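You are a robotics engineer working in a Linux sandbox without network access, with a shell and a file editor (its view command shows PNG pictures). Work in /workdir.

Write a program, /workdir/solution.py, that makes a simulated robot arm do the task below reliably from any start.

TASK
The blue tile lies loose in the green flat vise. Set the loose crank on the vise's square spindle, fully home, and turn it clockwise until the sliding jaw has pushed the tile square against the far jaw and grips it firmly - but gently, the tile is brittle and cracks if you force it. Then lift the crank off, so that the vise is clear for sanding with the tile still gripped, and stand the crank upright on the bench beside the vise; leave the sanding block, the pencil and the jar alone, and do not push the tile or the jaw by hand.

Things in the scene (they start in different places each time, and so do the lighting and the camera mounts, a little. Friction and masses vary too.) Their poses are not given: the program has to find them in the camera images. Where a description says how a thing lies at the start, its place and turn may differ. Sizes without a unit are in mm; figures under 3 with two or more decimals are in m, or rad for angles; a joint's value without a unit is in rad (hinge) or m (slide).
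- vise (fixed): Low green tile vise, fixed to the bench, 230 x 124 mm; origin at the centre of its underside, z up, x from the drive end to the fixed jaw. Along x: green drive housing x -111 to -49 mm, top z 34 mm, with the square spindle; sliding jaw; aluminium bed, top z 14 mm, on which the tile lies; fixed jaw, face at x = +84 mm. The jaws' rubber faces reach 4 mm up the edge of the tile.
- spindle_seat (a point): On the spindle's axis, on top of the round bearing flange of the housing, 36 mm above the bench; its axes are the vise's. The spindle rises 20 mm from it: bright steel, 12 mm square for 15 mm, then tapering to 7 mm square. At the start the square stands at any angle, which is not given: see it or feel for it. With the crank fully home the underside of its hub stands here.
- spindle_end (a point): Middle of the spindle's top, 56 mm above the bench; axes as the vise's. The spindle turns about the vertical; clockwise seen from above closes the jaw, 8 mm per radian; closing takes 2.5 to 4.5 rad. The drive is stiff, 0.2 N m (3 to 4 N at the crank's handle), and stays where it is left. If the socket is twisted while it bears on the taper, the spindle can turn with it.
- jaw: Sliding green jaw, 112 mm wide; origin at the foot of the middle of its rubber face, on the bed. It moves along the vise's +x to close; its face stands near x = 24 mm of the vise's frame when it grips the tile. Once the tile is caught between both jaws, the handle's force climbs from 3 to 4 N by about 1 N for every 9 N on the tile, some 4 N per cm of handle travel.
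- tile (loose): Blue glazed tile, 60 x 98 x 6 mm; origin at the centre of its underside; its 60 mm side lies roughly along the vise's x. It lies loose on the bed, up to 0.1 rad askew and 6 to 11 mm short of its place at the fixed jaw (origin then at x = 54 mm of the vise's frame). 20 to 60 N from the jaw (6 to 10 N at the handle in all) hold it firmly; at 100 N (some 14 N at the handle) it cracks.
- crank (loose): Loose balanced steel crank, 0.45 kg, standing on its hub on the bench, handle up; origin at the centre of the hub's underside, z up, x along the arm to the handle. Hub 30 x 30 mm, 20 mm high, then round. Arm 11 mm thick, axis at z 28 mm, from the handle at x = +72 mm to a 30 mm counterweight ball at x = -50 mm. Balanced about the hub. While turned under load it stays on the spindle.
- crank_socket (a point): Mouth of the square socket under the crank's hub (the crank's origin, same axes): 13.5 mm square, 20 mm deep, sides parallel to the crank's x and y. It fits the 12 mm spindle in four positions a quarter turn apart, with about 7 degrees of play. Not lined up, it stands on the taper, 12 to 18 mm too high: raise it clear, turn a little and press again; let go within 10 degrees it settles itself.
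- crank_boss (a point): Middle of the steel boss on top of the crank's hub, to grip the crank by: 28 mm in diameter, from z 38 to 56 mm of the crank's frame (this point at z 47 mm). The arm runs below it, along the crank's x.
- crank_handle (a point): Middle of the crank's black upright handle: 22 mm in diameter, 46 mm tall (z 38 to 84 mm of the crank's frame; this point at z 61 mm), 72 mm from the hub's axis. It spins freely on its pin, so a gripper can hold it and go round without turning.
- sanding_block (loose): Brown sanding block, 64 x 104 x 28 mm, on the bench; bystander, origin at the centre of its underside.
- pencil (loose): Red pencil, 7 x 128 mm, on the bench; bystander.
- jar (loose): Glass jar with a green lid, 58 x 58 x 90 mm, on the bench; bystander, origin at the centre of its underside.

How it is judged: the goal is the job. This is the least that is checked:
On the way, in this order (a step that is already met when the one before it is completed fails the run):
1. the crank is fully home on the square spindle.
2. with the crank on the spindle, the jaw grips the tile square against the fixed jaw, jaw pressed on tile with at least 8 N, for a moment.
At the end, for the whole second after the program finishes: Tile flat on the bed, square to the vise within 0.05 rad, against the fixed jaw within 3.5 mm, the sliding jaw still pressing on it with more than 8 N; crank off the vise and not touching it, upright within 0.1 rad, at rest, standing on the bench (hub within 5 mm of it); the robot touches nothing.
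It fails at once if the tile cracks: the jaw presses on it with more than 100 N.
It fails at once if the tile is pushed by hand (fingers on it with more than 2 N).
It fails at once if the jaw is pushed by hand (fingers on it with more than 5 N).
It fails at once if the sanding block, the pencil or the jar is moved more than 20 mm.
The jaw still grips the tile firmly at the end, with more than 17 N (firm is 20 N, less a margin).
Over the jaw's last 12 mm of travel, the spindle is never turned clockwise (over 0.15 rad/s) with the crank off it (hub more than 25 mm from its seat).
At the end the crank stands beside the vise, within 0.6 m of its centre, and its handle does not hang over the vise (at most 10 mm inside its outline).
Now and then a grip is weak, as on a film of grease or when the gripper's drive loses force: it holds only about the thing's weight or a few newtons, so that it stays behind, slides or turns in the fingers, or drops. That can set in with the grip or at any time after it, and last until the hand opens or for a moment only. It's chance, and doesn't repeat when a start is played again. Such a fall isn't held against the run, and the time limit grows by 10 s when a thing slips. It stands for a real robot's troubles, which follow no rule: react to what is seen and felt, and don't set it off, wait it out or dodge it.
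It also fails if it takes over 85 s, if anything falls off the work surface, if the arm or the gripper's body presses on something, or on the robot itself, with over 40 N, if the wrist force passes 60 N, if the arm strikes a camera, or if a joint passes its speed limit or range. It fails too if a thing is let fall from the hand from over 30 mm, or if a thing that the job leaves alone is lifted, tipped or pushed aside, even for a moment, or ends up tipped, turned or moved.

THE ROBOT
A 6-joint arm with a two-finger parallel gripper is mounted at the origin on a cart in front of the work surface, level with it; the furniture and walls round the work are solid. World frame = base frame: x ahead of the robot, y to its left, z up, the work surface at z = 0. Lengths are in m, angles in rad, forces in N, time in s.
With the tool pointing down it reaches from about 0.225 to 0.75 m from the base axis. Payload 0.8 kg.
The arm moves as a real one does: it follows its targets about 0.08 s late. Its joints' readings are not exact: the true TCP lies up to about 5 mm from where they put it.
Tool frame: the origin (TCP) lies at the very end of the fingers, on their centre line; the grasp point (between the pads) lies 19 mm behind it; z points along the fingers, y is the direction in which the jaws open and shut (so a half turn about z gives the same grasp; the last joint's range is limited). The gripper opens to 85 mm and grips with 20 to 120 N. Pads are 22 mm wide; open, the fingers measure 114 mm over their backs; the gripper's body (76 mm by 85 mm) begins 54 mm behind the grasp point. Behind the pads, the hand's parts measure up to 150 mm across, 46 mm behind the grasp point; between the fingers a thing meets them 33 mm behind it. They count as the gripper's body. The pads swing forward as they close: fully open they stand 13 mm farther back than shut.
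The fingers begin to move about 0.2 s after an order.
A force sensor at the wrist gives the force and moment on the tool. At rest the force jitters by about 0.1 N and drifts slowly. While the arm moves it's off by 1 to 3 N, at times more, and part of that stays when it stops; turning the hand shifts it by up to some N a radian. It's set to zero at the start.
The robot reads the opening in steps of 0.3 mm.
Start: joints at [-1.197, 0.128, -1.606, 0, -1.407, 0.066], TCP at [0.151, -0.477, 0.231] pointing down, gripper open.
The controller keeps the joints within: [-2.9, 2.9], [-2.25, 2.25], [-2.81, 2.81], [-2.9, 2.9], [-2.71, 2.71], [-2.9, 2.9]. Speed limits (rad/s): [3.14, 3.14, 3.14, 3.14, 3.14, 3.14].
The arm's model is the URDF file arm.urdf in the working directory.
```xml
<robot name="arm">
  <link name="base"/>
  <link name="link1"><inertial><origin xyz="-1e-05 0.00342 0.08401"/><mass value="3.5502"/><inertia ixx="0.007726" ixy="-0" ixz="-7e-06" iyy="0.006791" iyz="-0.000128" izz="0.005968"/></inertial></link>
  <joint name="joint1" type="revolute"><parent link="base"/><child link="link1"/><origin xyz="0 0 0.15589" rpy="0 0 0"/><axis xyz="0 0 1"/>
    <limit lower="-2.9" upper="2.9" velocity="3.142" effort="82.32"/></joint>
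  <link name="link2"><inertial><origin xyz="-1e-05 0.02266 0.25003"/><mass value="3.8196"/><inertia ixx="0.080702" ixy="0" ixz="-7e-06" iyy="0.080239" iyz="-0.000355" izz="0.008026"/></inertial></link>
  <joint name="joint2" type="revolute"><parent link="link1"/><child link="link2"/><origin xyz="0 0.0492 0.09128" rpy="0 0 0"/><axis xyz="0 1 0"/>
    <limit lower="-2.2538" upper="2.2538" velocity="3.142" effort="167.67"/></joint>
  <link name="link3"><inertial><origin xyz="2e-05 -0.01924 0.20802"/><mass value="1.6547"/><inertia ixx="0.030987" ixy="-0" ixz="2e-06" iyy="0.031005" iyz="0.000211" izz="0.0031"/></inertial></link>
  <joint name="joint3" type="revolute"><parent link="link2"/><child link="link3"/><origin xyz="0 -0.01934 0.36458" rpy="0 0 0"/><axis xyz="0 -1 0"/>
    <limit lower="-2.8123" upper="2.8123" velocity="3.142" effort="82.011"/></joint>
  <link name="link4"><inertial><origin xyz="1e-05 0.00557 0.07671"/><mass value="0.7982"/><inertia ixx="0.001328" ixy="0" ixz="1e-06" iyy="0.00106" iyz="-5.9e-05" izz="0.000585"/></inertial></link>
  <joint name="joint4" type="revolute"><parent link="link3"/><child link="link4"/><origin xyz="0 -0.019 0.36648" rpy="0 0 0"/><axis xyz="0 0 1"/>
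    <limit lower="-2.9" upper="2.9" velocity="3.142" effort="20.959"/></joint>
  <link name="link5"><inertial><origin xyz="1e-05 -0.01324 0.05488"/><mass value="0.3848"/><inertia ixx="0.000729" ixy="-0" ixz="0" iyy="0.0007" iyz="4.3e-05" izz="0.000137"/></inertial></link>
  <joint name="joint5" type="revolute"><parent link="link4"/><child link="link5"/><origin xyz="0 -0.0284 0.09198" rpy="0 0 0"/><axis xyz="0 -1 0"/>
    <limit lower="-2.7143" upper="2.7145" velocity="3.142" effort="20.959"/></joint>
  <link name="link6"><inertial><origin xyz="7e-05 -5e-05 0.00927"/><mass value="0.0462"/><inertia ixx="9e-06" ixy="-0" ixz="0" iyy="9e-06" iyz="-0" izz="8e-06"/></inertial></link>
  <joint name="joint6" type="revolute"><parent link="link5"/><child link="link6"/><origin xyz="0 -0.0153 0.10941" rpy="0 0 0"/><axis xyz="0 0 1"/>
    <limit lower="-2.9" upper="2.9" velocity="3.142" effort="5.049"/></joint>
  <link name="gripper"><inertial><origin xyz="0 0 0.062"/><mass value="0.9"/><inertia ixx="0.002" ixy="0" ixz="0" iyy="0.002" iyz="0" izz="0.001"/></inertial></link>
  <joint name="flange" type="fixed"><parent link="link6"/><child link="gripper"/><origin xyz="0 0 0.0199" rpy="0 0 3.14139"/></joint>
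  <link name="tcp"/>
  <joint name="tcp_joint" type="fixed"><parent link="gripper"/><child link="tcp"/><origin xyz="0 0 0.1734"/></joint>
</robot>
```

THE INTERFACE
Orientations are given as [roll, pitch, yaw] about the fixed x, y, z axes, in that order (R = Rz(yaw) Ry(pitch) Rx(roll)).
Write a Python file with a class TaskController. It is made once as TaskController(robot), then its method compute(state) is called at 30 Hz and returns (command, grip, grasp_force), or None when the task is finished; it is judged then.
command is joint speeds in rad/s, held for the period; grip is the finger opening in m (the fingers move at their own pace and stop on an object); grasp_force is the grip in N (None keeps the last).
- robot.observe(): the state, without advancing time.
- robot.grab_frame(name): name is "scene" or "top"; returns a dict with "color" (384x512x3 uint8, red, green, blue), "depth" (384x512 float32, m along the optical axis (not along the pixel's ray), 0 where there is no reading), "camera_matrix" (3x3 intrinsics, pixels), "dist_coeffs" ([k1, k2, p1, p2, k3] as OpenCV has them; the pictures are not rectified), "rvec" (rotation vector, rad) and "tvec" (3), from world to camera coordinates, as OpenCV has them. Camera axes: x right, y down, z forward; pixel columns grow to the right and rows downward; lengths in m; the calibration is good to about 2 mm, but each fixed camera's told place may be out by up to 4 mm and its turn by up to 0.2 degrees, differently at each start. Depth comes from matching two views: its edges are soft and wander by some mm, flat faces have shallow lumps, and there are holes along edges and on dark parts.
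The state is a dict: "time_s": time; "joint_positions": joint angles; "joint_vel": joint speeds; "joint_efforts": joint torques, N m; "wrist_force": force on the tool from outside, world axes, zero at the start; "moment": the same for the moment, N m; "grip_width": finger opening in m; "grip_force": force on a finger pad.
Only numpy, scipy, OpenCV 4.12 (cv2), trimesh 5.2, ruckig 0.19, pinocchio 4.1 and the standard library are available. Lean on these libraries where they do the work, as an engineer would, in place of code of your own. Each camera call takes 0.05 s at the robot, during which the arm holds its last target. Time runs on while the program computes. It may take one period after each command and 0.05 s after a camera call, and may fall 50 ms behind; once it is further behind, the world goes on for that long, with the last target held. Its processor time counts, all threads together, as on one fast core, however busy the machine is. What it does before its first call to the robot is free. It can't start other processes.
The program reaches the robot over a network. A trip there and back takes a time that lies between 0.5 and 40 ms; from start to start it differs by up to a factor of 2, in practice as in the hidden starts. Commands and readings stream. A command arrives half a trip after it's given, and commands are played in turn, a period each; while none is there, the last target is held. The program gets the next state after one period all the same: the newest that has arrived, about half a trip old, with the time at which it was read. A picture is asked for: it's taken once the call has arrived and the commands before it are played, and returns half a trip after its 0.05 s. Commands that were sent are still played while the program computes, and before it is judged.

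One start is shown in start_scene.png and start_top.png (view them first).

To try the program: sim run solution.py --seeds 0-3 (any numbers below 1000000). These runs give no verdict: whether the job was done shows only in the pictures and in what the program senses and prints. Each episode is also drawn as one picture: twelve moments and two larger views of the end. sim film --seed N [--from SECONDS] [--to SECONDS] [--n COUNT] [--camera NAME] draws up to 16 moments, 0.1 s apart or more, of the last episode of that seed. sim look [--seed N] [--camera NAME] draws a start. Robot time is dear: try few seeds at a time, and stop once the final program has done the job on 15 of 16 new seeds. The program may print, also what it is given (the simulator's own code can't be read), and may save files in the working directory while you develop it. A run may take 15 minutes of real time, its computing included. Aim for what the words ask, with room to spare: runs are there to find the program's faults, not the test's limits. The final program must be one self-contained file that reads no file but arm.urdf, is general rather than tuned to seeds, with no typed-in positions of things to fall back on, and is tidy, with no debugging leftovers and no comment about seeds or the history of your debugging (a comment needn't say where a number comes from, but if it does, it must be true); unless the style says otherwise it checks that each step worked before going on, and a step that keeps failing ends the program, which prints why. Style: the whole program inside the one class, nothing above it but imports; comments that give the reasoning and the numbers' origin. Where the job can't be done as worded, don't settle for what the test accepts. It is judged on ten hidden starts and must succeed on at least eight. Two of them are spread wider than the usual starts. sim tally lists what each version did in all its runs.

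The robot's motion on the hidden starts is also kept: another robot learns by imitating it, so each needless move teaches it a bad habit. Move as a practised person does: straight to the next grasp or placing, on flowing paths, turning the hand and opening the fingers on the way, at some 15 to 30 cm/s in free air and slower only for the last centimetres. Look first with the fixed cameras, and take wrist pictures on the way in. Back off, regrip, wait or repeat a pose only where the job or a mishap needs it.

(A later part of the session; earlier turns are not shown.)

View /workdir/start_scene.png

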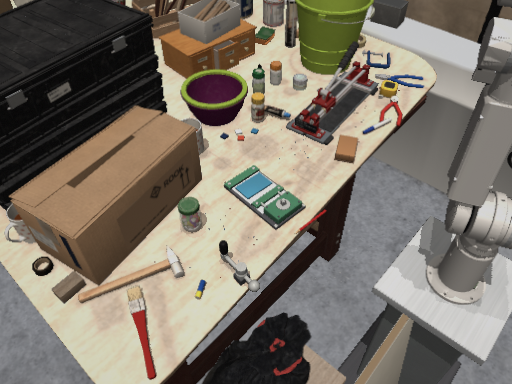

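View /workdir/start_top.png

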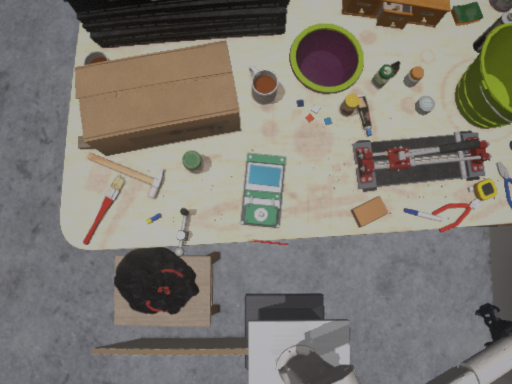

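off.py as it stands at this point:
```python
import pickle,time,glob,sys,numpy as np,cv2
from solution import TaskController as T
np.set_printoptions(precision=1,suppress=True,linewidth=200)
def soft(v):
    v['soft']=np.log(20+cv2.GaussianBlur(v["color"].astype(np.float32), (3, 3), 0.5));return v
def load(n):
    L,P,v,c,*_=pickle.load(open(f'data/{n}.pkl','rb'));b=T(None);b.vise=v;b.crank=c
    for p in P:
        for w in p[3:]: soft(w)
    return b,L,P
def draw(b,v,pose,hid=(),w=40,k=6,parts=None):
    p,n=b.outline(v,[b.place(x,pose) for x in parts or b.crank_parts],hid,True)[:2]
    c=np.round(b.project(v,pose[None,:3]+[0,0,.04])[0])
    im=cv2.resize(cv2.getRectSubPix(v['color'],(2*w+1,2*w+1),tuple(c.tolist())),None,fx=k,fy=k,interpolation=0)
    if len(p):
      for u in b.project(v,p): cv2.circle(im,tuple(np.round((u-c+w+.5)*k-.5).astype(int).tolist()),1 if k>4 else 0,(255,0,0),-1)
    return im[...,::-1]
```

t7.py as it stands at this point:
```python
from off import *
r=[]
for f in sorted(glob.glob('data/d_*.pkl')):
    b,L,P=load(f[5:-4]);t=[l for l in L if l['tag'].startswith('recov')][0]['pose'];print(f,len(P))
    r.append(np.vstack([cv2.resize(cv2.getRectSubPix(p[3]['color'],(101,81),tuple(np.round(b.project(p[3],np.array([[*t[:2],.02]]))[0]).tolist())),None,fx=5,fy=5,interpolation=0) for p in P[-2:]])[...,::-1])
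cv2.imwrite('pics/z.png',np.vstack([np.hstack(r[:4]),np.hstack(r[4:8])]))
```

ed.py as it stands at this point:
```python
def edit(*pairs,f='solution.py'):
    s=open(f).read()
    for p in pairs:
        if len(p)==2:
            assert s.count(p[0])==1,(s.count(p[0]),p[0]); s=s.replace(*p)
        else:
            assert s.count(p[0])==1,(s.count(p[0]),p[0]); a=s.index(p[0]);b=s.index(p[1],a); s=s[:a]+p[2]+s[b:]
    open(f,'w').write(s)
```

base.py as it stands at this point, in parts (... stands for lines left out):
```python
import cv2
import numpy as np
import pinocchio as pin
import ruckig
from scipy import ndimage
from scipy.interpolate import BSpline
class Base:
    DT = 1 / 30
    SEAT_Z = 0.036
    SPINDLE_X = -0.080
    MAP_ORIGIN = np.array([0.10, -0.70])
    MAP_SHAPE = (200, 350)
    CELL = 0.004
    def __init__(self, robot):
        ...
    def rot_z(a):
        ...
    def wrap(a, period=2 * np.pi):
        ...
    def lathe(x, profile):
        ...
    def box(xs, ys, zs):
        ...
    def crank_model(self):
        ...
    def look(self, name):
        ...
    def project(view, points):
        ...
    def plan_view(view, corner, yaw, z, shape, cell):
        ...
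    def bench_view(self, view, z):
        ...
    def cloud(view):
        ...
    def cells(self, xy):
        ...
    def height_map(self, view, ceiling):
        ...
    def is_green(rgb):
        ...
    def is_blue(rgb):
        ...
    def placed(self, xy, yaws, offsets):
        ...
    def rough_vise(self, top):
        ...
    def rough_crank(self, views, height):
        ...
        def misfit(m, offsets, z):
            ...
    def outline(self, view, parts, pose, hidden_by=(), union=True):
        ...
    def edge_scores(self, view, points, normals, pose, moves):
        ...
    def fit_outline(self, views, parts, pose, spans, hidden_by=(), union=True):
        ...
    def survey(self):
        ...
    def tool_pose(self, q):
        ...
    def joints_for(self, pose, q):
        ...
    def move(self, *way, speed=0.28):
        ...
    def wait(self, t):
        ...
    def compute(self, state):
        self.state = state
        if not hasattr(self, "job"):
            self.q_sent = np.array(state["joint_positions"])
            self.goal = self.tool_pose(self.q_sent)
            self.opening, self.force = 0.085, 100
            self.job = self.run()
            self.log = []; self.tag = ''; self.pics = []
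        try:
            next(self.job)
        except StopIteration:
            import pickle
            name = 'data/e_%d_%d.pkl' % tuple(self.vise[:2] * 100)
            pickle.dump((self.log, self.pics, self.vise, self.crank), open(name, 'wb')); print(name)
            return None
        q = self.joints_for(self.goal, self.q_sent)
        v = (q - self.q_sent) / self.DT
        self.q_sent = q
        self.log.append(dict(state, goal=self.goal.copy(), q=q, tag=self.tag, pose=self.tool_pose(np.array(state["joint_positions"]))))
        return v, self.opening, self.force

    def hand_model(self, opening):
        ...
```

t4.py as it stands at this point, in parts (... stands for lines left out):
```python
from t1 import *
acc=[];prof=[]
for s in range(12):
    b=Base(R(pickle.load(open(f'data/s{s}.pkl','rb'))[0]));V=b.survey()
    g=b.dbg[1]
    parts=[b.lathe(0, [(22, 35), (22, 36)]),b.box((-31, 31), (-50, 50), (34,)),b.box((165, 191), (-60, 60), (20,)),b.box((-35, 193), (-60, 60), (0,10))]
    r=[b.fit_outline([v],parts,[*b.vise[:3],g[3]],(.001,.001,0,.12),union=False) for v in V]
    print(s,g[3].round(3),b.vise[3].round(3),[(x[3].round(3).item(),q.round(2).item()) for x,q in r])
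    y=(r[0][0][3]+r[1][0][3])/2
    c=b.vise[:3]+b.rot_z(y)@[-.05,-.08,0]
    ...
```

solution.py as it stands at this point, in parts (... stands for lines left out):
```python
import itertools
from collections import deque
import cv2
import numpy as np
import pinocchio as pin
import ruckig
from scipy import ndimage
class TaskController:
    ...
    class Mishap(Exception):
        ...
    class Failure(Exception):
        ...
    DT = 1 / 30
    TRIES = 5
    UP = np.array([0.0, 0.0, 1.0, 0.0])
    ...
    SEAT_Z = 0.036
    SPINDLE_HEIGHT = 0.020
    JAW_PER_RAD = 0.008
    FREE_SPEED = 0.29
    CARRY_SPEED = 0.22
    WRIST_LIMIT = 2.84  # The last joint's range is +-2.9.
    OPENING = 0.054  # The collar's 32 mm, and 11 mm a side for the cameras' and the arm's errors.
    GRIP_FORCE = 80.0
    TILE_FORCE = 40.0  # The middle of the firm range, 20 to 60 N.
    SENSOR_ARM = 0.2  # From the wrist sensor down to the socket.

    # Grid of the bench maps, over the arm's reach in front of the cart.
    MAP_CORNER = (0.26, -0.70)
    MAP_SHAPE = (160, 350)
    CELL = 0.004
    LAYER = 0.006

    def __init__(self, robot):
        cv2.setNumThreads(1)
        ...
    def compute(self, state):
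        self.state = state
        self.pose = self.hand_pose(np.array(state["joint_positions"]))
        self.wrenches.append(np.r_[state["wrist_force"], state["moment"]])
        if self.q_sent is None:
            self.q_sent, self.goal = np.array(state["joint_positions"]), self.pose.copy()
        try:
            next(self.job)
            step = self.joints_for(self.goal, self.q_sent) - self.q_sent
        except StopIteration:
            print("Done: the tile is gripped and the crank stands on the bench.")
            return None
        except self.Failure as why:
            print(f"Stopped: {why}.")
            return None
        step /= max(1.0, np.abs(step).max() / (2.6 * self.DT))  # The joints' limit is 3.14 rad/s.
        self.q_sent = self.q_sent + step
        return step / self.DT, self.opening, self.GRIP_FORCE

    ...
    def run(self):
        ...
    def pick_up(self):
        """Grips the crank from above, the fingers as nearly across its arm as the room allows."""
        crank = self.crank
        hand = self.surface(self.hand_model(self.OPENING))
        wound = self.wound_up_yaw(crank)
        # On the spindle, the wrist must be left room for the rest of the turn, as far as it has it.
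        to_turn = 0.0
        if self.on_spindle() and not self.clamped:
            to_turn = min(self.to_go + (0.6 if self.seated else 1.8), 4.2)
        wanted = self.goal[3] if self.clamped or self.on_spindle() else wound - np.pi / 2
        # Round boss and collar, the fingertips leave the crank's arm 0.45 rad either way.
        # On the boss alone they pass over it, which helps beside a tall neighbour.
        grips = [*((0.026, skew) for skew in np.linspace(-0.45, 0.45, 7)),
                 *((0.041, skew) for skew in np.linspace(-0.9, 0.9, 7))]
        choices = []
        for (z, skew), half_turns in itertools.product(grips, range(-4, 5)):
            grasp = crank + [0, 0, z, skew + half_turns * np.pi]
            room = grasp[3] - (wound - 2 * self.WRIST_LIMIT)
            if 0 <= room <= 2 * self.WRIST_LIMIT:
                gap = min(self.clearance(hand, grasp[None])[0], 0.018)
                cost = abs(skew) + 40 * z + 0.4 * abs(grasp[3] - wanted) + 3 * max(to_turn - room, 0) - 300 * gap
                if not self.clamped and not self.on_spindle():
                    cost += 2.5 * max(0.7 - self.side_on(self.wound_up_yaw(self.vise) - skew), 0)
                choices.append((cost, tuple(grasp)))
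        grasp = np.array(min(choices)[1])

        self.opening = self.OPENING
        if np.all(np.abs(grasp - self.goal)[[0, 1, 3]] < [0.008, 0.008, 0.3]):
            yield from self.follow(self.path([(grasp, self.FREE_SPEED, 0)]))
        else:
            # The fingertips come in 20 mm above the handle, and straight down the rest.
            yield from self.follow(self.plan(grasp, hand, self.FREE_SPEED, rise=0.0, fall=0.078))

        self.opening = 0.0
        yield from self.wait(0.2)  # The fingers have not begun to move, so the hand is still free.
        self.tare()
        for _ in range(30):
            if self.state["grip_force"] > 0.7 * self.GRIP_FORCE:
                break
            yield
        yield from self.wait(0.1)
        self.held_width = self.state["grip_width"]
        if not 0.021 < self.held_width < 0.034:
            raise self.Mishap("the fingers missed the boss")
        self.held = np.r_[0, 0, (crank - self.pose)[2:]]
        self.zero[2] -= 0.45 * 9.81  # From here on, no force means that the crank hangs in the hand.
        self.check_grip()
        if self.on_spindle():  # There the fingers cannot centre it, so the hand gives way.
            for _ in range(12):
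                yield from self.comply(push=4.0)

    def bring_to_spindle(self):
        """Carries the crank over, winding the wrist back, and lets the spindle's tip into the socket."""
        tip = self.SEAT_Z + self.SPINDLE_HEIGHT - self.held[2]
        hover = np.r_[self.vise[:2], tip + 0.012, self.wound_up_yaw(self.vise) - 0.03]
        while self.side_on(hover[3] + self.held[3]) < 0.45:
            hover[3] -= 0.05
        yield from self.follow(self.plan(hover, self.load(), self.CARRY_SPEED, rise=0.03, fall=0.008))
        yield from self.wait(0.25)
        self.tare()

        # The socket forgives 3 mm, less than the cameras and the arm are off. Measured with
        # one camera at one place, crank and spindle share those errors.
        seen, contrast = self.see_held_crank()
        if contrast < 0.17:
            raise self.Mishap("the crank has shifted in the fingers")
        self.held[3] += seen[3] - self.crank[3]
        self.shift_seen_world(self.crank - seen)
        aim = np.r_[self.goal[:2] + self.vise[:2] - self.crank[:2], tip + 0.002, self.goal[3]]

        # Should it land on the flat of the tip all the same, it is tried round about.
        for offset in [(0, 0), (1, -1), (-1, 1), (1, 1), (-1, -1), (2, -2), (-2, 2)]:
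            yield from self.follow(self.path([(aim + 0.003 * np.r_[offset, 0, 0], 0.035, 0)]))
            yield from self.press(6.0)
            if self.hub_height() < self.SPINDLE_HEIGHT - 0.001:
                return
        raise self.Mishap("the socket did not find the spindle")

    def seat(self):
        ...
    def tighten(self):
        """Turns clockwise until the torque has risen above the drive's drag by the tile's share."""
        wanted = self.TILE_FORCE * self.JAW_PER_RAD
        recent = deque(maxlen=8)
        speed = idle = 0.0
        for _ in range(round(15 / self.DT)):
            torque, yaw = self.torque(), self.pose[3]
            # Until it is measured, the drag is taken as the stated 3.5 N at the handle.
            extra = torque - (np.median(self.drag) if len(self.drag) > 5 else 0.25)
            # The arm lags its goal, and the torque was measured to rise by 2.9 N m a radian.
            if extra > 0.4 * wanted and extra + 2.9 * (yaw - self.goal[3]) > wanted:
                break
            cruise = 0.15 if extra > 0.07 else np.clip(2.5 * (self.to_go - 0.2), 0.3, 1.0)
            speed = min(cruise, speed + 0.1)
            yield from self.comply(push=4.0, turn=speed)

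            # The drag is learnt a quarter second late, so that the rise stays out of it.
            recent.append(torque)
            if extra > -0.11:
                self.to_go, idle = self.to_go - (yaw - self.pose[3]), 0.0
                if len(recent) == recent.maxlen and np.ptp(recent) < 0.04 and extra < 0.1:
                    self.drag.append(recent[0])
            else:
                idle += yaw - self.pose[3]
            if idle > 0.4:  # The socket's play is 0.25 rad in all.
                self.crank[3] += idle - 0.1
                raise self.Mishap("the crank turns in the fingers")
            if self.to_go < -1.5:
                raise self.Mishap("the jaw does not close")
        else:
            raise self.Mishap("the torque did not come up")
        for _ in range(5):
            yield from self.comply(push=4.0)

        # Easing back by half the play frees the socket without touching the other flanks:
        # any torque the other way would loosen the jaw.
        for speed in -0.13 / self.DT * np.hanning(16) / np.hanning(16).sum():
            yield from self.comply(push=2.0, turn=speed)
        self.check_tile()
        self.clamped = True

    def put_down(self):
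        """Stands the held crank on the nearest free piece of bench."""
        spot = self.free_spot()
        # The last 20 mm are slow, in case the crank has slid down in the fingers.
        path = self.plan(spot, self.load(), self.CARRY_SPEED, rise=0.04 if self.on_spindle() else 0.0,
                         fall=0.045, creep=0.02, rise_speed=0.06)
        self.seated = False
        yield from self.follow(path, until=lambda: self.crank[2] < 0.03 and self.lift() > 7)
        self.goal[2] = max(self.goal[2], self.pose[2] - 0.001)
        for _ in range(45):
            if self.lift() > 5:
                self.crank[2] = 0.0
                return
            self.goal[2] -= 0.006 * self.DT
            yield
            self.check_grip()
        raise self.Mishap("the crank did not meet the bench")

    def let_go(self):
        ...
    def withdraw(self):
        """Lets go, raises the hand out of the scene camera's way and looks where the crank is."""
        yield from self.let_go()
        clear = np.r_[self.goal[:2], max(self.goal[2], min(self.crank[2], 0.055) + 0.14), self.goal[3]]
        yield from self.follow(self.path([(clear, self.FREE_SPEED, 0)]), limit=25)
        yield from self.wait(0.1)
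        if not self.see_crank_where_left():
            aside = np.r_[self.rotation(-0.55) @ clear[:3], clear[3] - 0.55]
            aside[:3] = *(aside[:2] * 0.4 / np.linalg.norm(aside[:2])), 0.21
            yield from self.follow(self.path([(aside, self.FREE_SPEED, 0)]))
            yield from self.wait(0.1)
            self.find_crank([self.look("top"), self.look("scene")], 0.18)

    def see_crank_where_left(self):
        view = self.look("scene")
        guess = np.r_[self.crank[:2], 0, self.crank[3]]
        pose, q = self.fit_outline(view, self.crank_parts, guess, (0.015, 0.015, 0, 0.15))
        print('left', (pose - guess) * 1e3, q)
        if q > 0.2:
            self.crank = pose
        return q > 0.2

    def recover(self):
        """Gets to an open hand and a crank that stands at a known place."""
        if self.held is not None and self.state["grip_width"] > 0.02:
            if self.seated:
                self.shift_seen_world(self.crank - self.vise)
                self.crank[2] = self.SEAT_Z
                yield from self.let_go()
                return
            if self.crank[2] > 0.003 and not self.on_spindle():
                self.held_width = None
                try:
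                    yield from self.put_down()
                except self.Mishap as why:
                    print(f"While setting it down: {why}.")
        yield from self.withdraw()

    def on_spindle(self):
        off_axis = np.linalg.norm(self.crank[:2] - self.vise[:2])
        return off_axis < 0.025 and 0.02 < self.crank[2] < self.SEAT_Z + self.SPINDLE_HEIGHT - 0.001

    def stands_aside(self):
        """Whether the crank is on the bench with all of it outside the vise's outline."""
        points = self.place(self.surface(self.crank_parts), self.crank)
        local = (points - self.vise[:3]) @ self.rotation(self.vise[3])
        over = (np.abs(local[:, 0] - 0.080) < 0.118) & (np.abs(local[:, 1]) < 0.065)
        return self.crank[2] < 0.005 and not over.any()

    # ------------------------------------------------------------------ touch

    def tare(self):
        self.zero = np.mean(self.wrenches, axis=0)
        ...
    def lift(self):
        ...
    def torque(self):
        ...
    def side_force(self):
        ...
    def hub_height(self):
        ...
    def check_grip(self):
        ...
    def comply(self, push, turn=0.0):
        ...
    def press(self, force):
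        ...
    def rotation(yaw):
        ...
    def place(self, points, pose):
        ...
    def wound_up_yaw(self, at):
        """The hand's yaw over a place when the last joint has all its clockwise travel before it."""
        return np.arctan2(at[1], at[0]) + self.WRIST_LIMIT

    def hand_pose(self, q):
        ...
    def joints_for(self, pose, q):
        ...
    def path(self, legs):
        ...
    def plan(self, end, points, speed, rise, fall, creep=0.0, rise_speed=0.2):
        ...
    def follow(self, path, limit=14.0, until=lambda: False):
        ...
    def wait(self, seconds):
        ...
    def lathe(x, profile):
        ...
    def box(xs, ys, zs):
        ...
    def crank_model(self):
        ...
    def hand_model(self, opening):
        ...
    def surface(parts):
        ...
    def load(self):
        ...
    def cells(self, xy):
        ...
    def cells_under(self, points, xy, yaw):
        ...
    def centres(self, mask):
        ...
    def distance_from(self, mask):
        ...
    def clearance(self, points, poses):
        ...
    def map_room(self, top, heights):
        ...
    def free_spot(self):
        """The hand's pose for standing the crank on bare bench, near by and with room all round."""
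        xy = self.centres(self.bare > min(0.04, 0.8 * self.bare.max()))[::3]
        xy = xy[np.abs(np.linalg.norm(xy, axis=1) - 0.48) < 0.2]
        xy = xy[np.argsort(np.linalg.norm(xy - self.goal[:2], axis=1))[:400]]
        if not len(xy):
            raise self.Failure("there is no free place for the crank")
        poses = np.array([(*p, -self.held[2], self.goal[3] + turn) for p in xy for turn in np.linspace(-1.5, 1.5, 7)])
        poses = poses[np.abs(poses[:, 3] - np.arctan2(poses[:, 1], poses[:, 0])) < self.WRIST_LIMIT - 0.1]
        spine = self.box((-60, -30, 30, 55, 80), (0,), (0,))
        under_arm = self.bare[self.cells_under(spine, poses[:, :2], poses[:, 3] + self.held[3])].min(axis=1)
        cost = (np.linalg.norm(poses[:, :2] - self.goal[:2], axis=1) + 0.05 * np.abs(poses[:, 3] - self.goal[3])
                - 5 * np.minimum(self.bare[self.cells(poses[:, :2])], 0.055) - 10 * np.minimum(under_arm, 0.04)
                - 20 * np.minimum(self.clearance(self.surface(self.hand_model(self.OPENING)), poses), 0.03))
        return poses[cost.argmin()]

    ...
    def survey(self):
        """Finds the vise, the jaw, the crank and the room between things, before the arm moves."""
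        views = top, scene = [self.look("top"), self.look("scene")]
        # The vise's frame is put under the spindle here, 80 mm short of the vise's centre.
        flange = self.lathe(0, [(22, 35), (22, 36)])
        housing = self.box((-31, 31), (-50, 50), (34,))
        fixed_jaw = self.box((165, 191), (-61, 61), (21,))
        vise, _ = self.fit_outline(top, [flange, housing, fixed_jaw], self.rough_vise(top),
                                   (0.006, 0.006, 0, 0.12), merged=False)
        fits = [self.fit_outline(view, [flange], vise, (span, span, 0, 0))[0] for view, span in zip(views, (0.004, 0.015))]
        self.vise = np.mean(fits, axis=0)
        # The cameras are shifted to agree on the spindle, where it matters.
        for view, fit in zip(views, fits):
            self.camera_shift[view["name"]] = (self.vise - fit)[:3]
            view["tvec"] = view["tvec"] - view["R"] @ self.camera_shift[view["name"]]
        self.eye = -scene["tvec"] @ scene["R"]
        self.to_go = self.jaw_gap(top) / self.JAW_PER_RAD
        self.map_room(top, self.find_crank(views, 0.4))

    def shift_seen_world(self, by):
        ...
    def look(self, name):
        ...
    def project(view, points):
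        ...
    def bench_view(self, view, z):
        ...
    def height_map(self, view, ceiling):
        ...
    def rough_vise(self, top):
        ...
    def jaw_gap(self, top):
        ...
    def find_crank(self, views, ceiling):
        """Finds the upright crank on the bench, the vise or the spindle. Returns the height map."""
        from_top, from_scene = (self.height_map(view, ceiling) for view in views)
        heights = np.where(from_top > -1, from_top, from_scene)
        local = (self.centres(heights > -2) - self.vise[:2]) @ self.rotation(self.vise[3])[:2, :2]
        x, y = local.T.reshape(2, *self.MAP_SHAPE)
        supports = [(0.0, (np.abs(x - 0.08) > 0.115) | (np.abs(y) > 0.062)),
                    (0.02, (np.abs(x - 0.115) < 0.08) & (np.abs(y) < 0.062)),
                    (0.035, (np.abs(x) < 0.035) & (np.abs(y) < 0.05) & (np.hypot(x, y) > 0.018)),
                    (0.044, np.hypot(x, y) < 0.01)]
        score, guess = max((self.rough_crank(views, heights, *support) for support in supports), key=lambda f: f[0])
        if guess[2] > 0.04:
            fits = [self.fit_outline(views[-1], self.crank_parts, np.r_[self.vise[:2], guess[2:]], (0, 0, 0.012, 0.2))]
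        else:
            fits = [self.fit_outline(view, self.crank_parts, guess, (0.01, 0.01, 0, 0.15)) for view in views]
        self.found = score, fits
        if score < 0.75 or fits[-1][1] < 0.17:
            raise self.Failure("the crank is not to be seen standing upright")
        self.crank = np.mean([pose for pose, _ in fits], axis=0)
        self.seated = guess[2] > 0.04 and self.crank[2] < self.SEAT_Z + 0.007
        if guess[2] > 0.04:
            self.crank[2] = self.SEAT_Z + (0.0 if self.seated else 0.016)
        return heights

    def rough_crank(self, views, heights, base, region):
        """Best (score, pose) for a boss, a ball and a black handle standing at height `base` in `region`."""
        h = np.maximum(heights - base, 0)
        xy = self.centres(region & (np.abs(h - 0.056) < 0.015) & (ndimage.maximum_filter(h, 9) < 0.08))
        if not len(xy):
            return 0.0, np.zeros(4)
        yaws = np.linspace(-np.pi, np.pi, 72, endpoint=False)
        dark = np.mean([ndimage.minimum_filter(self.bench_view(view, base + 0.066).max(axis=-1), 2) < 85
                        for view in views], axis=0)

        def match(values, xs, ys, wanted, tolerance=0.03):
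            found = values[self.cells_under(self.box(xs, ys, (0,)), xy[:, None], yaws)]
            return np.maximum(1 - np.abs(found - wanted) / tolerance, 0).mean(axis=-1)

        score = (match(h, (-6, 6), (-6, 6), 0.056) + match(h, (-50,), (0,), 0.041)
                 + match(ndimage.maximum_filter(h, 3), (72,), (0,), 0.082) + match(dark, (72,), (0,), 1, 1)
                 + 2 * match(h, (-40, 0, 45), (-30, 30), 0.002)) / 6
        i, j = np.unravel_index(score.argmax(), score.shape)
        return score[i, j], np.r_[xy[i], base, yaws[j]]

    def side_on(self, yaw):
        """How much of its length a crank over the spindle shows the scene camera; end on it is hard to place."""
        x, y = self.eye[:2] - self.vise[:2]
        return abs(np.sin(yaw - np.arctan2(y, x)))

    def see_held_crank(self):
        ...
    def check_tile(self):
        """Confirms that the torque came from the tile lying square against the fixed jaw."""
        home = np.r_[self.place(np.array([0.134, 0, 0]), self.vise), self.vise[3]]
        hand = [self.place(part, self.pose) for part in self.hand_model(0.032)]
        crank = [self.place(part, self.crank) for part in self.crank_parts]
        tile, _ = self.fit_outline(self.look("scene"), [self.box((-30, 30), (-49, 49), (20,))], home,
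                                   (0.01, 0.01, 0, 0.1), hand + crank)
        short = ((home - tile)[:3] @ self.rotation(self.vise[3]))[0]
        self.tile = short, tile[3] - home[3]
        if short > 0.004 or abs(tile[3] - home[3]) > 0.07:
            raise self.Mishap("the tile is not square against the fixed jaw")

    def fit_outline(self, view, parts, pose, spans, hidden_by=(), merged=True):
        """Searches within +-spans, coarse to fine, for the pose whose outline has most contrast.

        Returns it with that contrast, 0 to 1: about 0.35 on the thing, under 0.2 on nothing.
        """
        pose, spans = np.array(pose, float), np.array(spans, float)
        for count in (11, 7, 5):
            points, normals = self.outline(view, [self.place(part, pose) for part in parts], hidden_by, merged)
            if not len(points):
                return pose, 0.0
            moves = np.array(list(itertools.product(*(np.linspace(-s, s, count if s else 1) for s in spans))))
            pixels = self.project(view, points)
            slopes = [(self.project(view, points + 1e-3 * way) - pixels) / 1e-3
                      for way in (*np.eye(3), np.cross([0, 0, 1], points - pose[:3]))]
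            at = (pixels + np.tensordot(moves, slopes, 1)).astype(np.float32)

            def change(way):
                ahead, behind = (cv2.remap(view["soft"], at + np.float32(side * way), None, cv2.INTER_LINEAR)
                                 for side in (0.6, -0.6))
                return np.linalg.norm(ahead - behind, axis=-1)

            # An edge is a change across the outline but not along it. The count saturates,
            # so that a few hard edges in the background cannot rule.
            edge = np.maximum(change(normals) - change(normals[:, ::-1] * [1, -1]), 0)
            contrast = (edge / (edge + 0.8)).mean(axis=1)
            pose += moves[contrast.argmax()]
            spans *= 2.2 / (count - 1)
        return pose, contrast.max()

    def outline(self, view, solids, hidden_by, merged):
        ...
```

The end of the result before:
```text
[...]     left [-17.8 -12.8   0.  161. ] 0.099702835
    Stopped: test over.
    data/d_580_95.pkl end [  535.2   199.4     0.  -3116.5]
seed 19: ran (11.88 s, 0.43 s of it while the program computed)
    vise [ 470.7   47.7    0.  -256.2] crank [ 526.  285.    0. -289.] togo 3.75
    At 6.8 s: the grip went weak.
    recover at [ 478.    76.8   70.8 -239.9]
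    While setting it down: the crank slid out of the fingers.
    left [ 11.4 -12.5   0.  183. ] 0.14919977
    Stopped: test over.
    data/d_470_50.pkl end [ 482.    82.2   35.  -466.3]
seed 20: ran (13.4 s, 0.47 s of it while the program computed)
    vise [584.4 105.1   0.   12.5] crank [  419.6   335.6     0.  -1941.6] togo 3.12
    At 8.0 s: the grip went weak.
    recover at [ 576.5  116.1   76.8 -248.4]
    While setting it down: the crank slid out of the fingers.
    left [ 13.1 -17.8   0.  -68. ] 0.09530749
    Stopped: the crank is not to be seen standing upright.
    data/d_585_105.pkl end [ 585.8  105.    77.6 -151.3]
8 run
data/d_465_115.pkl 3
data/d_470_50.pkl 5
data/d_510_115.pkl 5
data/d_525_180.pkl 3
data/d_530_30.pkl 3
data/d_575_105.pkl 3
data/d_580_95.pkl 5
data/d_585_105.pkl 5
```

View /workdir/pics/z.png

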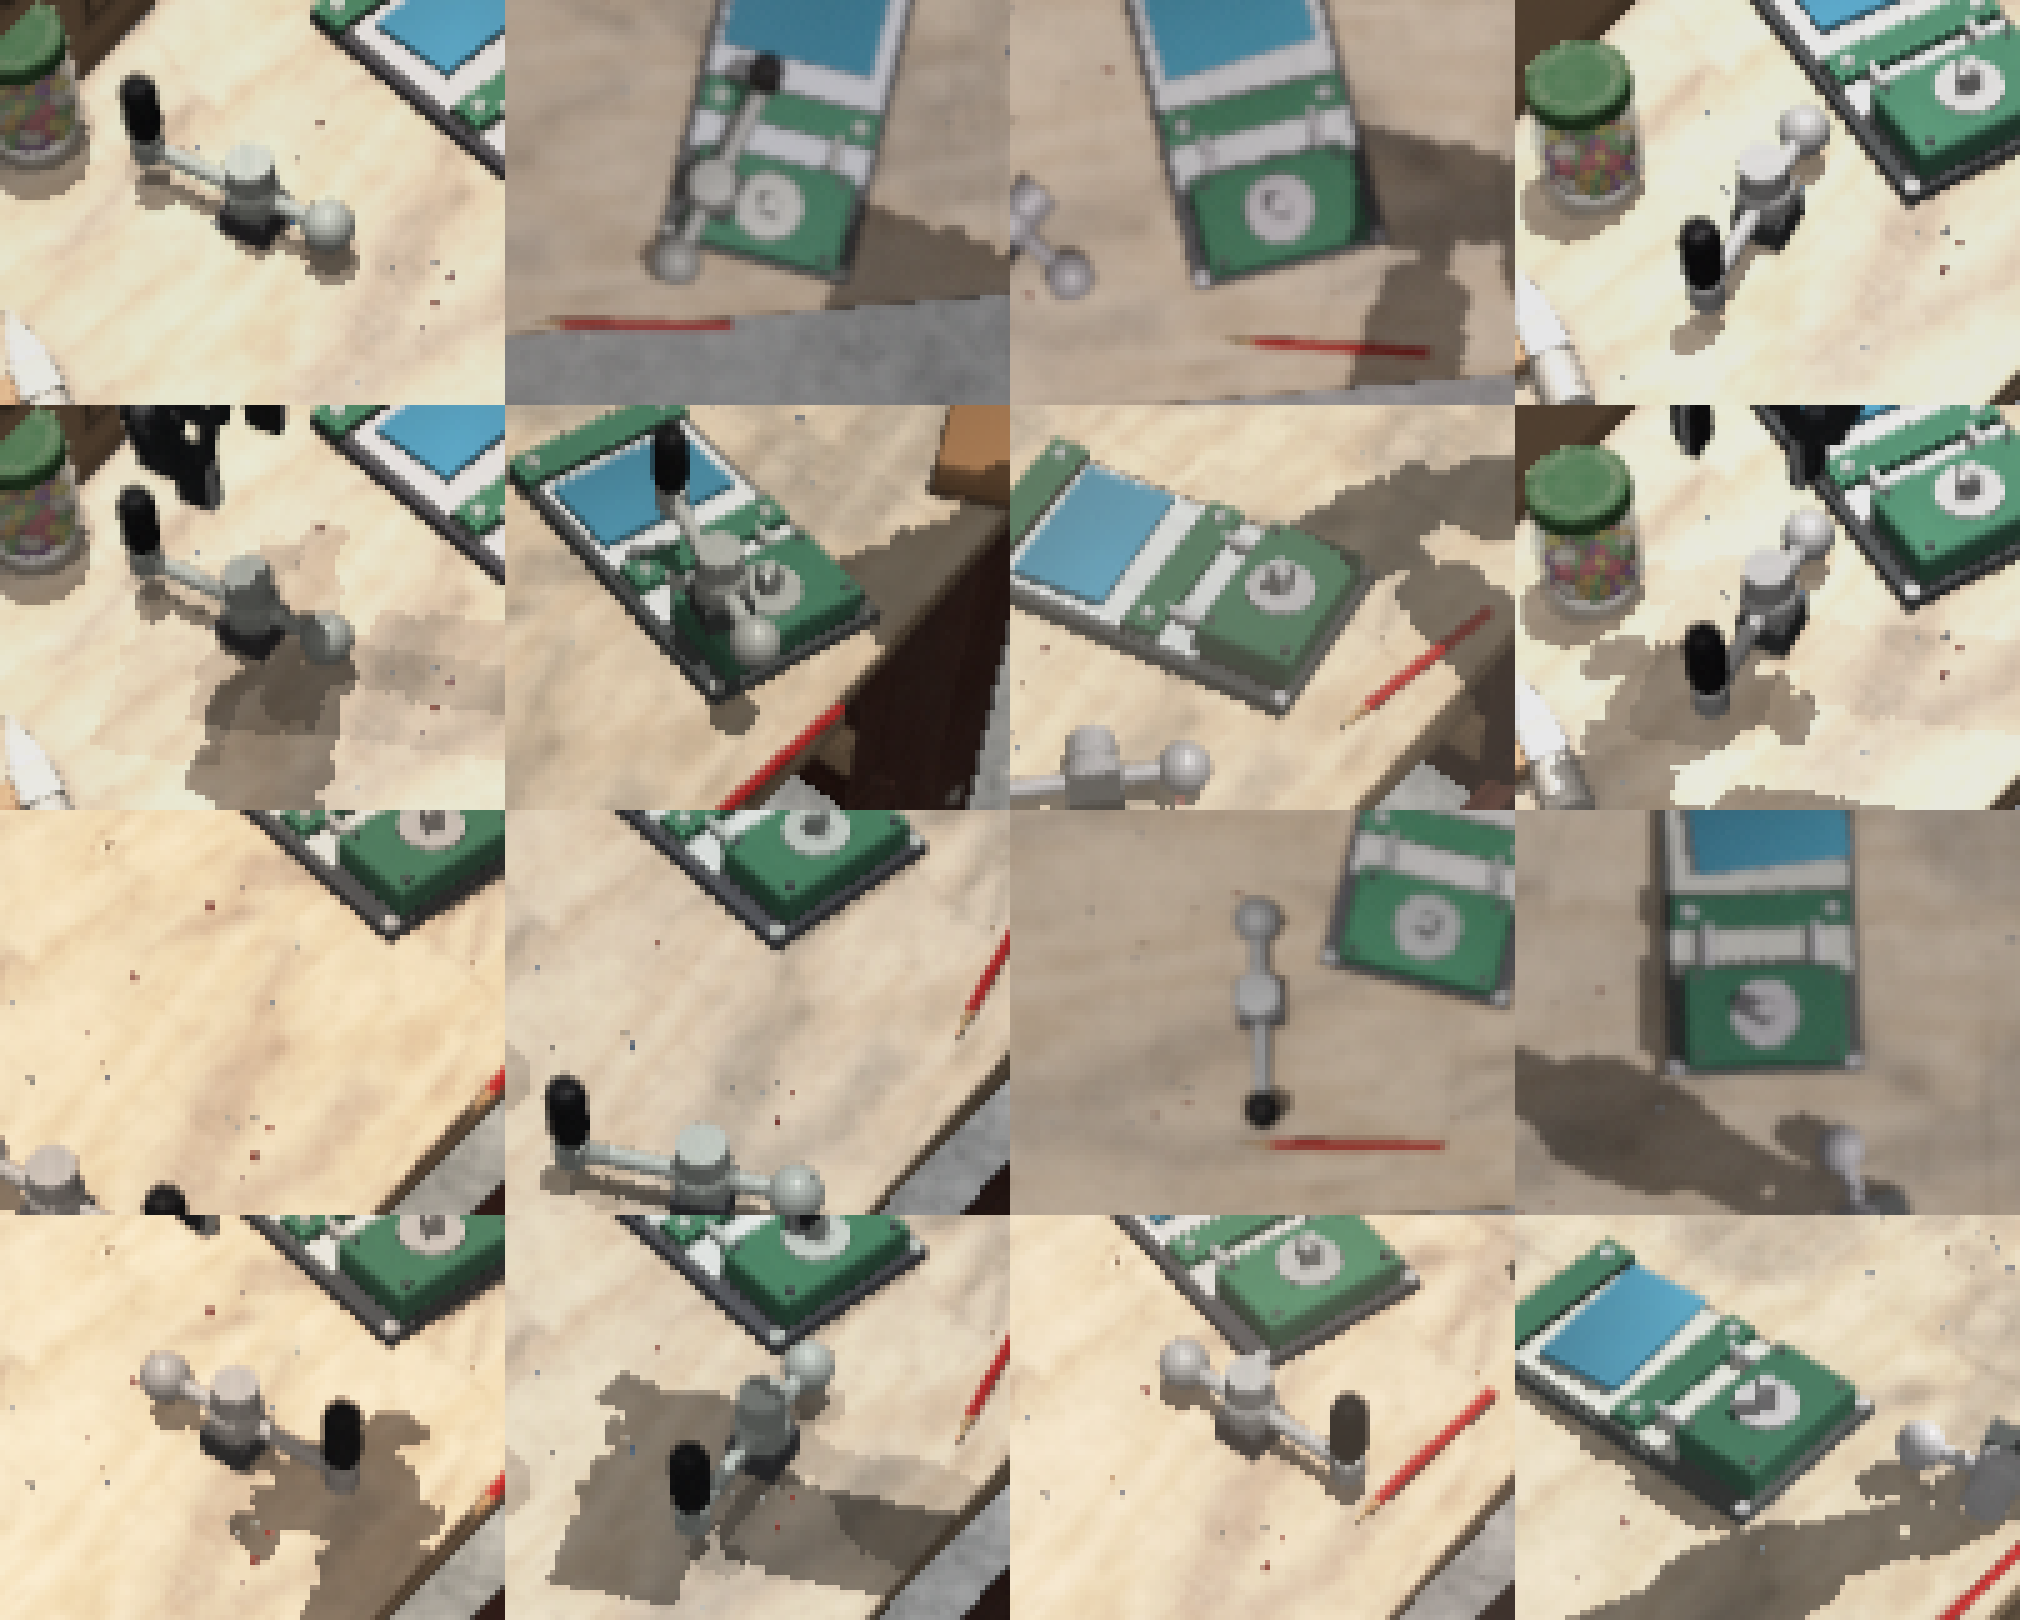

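```bash
cd /workdir; cat > t7.py <<'E'
from off import *
r=[]
for f,t in(('d_510_115',(.52,.28)),('d_585_105',(.42,.03))):
    b,L,P=load(f)
    r.append(np.hstack([cv2.resize(cv2.getRectSubPix(p[3]['color'],(101,81),tuple(np.round(b.project(p[3],np.array([[*t[:2],.02]]))[0]).tolist())),None,fx=7,fy=7,interpolation=0) for p in P[-2:]])[...,::-1])
cv2.imwrite('pics/z.png',np.vstack(r))
E
python t7.py
```

View /workdir/pics/z.png

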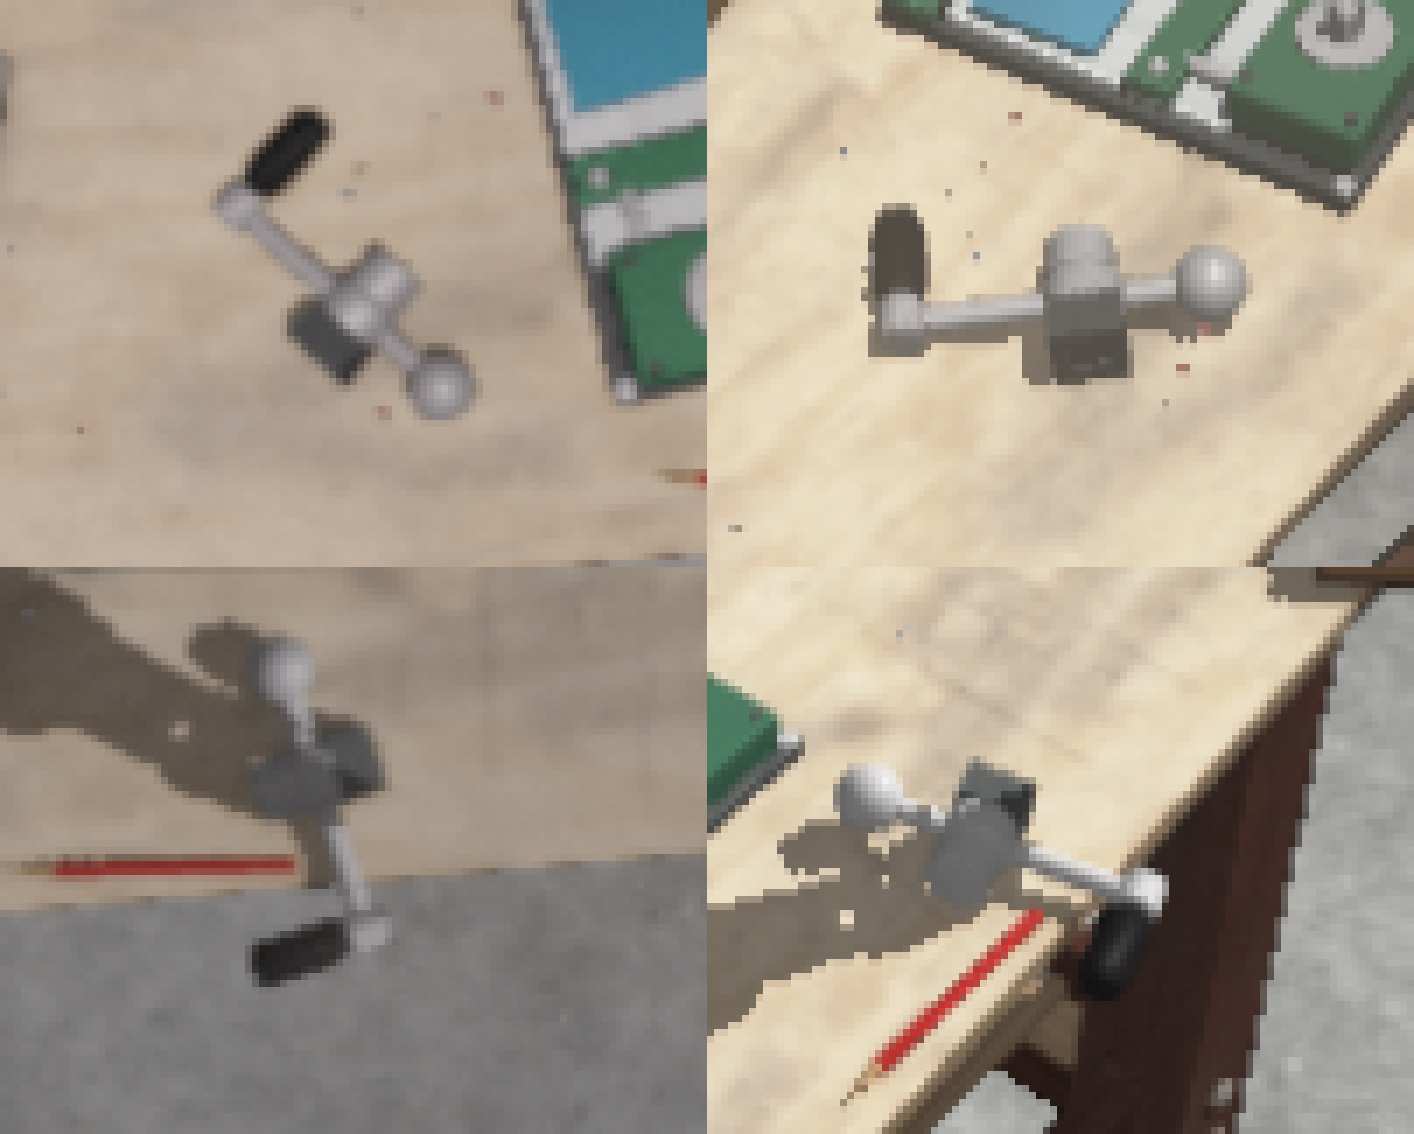

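```bash
cd /workdir; python - <<'E'
from ed import edit
edit(
("[0.008, 0.008, 0.3]","[0.012, 0.012, 1.2]"),
('''        self.held = np.r_[0, 0, (crank - self.pose)[2:]]
''','''        self.held, self.picked_at = np.r_[0, 0, (crank - self.pose)[2:]], crank
'''),
('''        for offset in [(0, 0), (1, -1)''','''    def seat''','''        # The camera is least sure along its line of sight.
        sight = np.exp(1j * self.camera_bearing)
        for offset in 0.004 * sight * np.array([0, 1, -1, 1j, -1j, 2, -2]):
            if offset:
                yield from self.follow(self.path([(self.goal + 0.003 * self.UP, 0.035, 0)]))
            yield from self.follow(self.path([(aim + [offset.real, offset.imag, 0, 0], 0.035, 0)]))
            yield from self.press(6.0)
            if self.hub_height() < self.SPINDLE_HEIGHT - 0.001:
                return
        yield from self.follow(self.path([(hover, 0.035, 0)]))
        raise self.Mishap("the socket did not find the spindle")

'''),
('''        self.eye = -scene["tvec"] @ scene["R"]
''','''        x, y, _ = -scene["tvec"] @ scene["R"] - self.vise[:3]
        self.camera_bearing = np.arctan2(y, x)
'''),
('''        x, y = self.eye[:2] - self.vise[:2]
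        return abs(np.sin(yaw - np.arctan2(y, x)))''','''        return abs(np.sin(yaw - self.camera_bearing))'''),
('''        speed = idle = 0.0
''','''        speed = idle = 0.0
        self.to_go = max(self.to_go, 0.0)
'''),
('''            # The arm lags its goal, and''','''            yield from self.comply(push=4.0, turn=speed)''','''            if extra > 0.9 * wanted:
                break
            # Briskly while the jaw is far off, slowly once it bites, and not at all once the arm's
            # lag will make up the rest: the torque was measured to rise by 2.9 N m a radian.
            if extra < 0.07:
                speed = min(np.clip(2.5 * (self.to_go - 0.2), 0.3, 1.0), speed + 0.1)
            else:
                speed = 0.15 if extra + 2.9 * (yaw - self.goal[3]) < wanted else 0.0
'''),
("if extra > -0.11:","if extra > -0.13:"),
("np.ptp(recent) < 0.04 and extra < 0.1:","np.ptp(recent) < 0.04 and (extra < 0.1 or self.to_go > 0.6):"),
('''        for _ in range(5):
            yield from self.comply(push=4.0)
''','''        for _ in range(3):
            yield from self.comply(push=4.0)
'''),
('''        spot = self.free_spot()
''','''        self.seated = False
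        yield from self.follow(path, until''','''        if self.picked_at[2] == 0 and np.linalg.norm((self.crank - self.picked_at)[:2]) < 0.015:
            path = self.path([(self.goal + self.picked_at - self.crank, 0.03, 0)])
        else:
            # The last 20 mm are slow, in case the crank has slid down in the fingers.
            path = self.plan(self.free_spot(), self.load(), self.CARRY_SPEED, rise=0.04 if self.over_spindle() else 0.0,
                             fall=0.045, creep=0.02, rise_speed=0.06)
'''),
('''    def see_crank_where_left(self):''','''    def stands_aside''','''    def recover(self):
        """Gets to an open hand and a crank that stands at a known place."""
        if self.held is not None and self.state["grip_width"] > 0.02:
            if self.seated:
                # Home on the spindle it is safe, and the hand knows its place better than the cameras.
                self.shift_seen_world(self.crank - self.vise)
                self.crank[2] = self.SEAT_Z
                yield from self.let_go()
                return
            self.held_width = None  # Any hold will do for setting it down.
            try:
                yield from self.wait(0.15)
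                hangs = self.lift() < 3.0
                if hangs and self.crank[2] > 0.003 and not self.on_spindle():
                    yield from self.put_down()
            except self.Mishap as why:
                print(f"Then {why}.")
        yield from self.withdraw()

    def over_spindle(self):
        return np.linalg.norm(self.crank[:2] - self.vise[:2]) < 0.018

    def on_spindle(self):
        return self.over_spindle() and self.crank[2] < self.SEAT_Z + self.SPINDLE_HEIGHT - 0.001

'''),
('''        """Lets go, raises the hand out of the scene camera's way and looks where the crank is."""''','''        """Lets go, raises the hand clear of the crank and looks where that is."""'''),
('''            aside = np.r_[self.rotation(-0.55)''','''            yield from self.follow(self.path([(aside''','''            # A search takes both cameras: the arm swings to the right and draws in, out of their way.
            bearing = np.arctan2(clear[1], clear[0]) - 0.55
            aside = np.array([0.4 * np.cos(bearing), 0.4 * np.sin(bearing), 0.21, clear[3] - 0.55])
'''),
('''        return np.arctan2(at[1], at[0]) + self.WRIST_LIMIT''','''        # The links' sideways offsets in the URDF add up to 33 mm.
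        return np.arctan2(at[1], at[0]) + np.arcsin(0.033 / np.hypot(at[0], at[1])) + self.WRIST_LIMIT'''),
("np.abs(poses[:, 3] - np.arctan2(poses[:, 1], poses[:, 0])) < self.WRIST_LIMIT - 0.1]","np.abs(self.wound_up_yaw(poses.T) - self.WRIST_LIMIT - poses[:, 3]) < self.WRIST_LIMIT]"),
("step = self.joints_for(self.goal, self.q_sent) - self.q_sent","q = self.joints_for(self.goal, self.q_sent)"),
("        step /= max(1.0","        step = np.clip(q, self.model.lowerPositionLimit + 0.02, self.model.upperPositionLimit - 0.02) - self.q_sent\n        step /= max(1.0"),
('''        if guess[2] > 0.04:
            fits =''','''    def rough_crank''','''        if score < 0.75 or not self.confirm_crank(views, guess):
            raise self.Failure("the crank is not to be seen standing upright")
        return heights

    def see_crank_where_left(self):
        height = self.SEAT_Z + 0.008 if self.over_spindle() else 0.0
        return self.confirm_crank([self.look("scene")], np.r_[self.crank[:2], height, self.crank[3]])

    def confirm_crank(self, views, guess):
        """Refines a guess at the standing crank's pose, and adopts it if the pictures bear it out."""
        mounted = guess[2] > self.SEAT_Z
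        spans = (0.012, 0.012, 0, 0.18)
        if mounted:  # Only its height and yaw are open then, and the height shows from the side.
            views, guess, spans = views[-1:], np.r_[self.vise[:2], guess[2:]], (0, 0, 0.011, 0.3)
        fits = []
        for view in views:
            pose, contrast = self.fit_outline(view, self.crank_parts, guess, spans)
            handle = self.project(view, self.place(self.box((72,), (0,), (66,)), pose))[0]
            if contrast > self.MIN_CONTRAST and cv2.getRectSubPix(view["color"], (1, 1), handle).max() < self.BLACK:
                fits.append((pose, contrast))
        self.fits = fits
        if not fits:
            return False
        self.crank = np.mean([pose for pose, _ in fits], axis=0)
        self.crank[3] = max(fits, key=lambda fit: fit[1])[0][3]
        self.seated = mounted and self.crank[2] < self.SEAT_Z + 0.007
        if mounted:
            self.crank[2] = self.SEAT_Z + (0.0 if self.seated else 0.016)
        return True

'''),
(", 2) < 85",", 2) < self.BLACK"),
("if contrast < 0.17:","if contrast < self.MIN_CONTRAST:"),
("np.hypot(x, y) > 0.018)","np.hypot(x, y) > 0.02)"),
('''
    # Grid of the bench''','''    BLACK = 95  # The handle is darker than this in every colour channel.
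    MIN_CONTRAST = 0.16  # An outline scores 0.2 to 0.4 on the crank, and about 0.1 beside it.

    # Grid of the bench'''),
('''for the pose whose outline has most contrast.

        Returns it with that contrast, 0 to 1: about 0.35 on the thing, under 0.2 on nothing.
        """''','''for the (pose, contrast) of the best outline."""'''),
("short > 0.004 or","short > 0.0045 or"),
)
E
cat > t8.py <<'E'
from off import *
class R:
    def __init__(s,f): s.f=f
    def grab_frame(s,n): return s.f[n]
S=[(f's{s}',{n:v[0] for n,v in pickle.load(open(f'data/s{s}.pkl','rb'))[0].items()}) for s in range(12)]
for f in sorted(glob.glob(sys.argv[1])):
    P=pickle.load(open(f,'rb'))[1];S.append((f,{p[3]['name']:p[3] for p in P[:2]}))
for n,f in S:
    b=T(R(f));sc=[];o=b.rough_crank
    b.rough_crank=lambda *a:(sc.append(o(*a)),sc[-1])[1]
    b.survey();hand=b.surface(b.hand_model(b.OPENING))
    k=[int(cv2.getRectSubPix(v['color'],(1,1),b.project(v,b.place(b.box((72,),(0,),(66,)),p))[0]).max()) for v,(p,_) in zip([b.look('top'),b.look('scene')],b.fits)]
    print(n,['%.2f'%s[0] for s in sc],['%.2f'%q for _,q in b.fits],k,(b.fits[0][0]-b.fits[-1][0])*1e3,(b.crank-sc[0][1])*1e3,'gap',b.clearance(hand,b.crank+[[0,0,.026,s] for s in(-.45,0,.45)])*1e3)
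E
python t8.py 'data/d_*'
```

```text
s0 ['0.93', '0.00', '0.00', '0.00'] ['0.21', '0.24'] [35, 67] [ 1.5  1.4  0.  24.1] [-3.6  2.6  0.   5.9] gap [17.6  0.   0. ]
s1 ['0.89', '0.00', '0.00', '0.00'] ['0.23', '0.31'] [29, 18] [ 1.5 -0.5  0.  -5.9] [ -1.2  -0.2   0.  -94.8] gap [ 93.5 107.1  91.2]
s2 ['0.90', '0.00', '0.00', '0.00'] ['0.20', '0.26'] [40, 30] [ -1.9   1.3   0.  -15.5] [ -1.   -5.    0.  -20.5] gap [148.7 147.2 147.2]
s3 ['0.89', '0.00', '0.00', '0.00'] ['0.24', '0.33'] [56, 25] [ 0.9 -3.   0.   2.3] [  0.4   3.9   0.  -94.8] gap [119.2 112.7 112.7]
s4 ['0.94', '0.00', '0.00', '0.00'] ['0.22', '0.26'] [39, 61] [ 1.9 -1.5  0.  15.5] [-6.2 -3.6  0.   7.3] gap [51.2 67.2 73.6]
s5 ['0.93', '0.00', '0.00', '0.00'] ['0.22', '0.34'] [45, 16] [ -0.2  -2.9   0.  -13.2] [ -3.2   2.5   0.  -72. ] gap [46.4 64.7 68.7]
s6 ['0.88', '0.00', '0.00', '0.00'] ['0.18', '0.25'] [62, 65] [  1.   -1.9   0.  -15.5] [1.4 2.3 0.  7.3] gap [ 93.5  95.1 103.1]
s7 ['0.89', '0.00', '0.00', '0.00'] ['0.23', '0.27'] [42, 62] [-1.  -0.4  0.   5.9] [-1.9  1.3  0.   7.3] gap [86.4 65.5 56. ]
s8 ['0.90', '0.00', '0.00', '0.00'] ['0.23', '0.28'] [53, 72] [ 1.9 -2.4  0.   5.9] [  1.   -3.6   0.  -28.7] gap [92.7 83.1 81.5]
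s9 ['0.92', '0.00', '0.00', '0.00'] ['0.21', '0.29'] [44, 18] [  2.   -1.    0.  -24.1] [ 0.5 -3.9  0.  36. ] gap [25.6 26.4 26.4]
s10 ['0.93', '0.00', '0.00', '0.00'] ['0.22', '0.25'] [70, 81] [-1.4  0.   0.  -5.9] [-2.6  5.7  0.  36. ] gap [28.8  8.8 12. ]
s11 ['0.90', '0.00', '0.00', '0.00'] ['0.22', '0.27'] [27, 20] [ 0.4 -0.8  0.   0. ] [-2.6  0.9  0.  36. ] gap [84.7 71.9 56.7]
data/d_465_115.pkl ['0.91', '0.00', '0.00', '0.00'] ['0.21', '0.30'] [31, 15] [-1.9  0.9  0.   0. ] [ -1.8   3.7   0.  -49.2] gap [76.7 83.1 71.9]
data/d_470_50.pkl ['0.90', '0.00', '0.00', '0.00'] ['0.19', '0.29'] [62, 15] [ -0.9   0.    0.  -13.2] [  2.   -2.8   0.  -15.5] gap [ 77.5  93.5 104.7]
data/d_510_115.pkl ['0.91', '0.00', '0.00', '0.00'] ['0.23', '0.25'] [47, 72] [0.9 0.9 0.  7.3] [ -2.8  -0.4   0.  -79.3] gap [64.8 67.1 68. ]
data/d_525_180.pkl ['0.89', '0.00', '0.00', '0.00'] ['0.18', '0.33'] [79, 23] [-3.4  0.4  0.   5.9] [ 1.2 -3.1  0.   0. ] gap [20.  16.8 16. ]
data/d_530_30.pkl ['0.93', '0.00', '0.00', '0.00'] ['0.21', '0.29'] [59, 23] [ 0.9  0.9  0.  -7.3] [-2.8  2.   0.  -5.9] gap [51.2 51.2 35.2]
data/d_575_105.pkl ['0.88', '0.00', '0.00', '0.00'] ['0.19', '0.29'] [66, 19] [ 0.  -3.2  0.   0. ] [ -0.4  -1.2   0.  -55.1] gap [63.2 77.5 75.1]
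data/d_580_95.pkl ['0.91', '0.00', '0.00', '0.00'] ['0.24', '0.25'] [30, 72] [-1.1 -1.9  0.  16.9] [ 1.  -0.1  0.  41.9] gap [25.6 24.8 25.6]
data/d_585_105.pkl ['0.90', '0.00', '0.00', '0.00'] ['0.20', '0.31'] [32, 20] [-1.4 -1.8  0.  13.2] [-0.7 -0.4  0.  66.1] gap [25.6 25.6 26.4]
```

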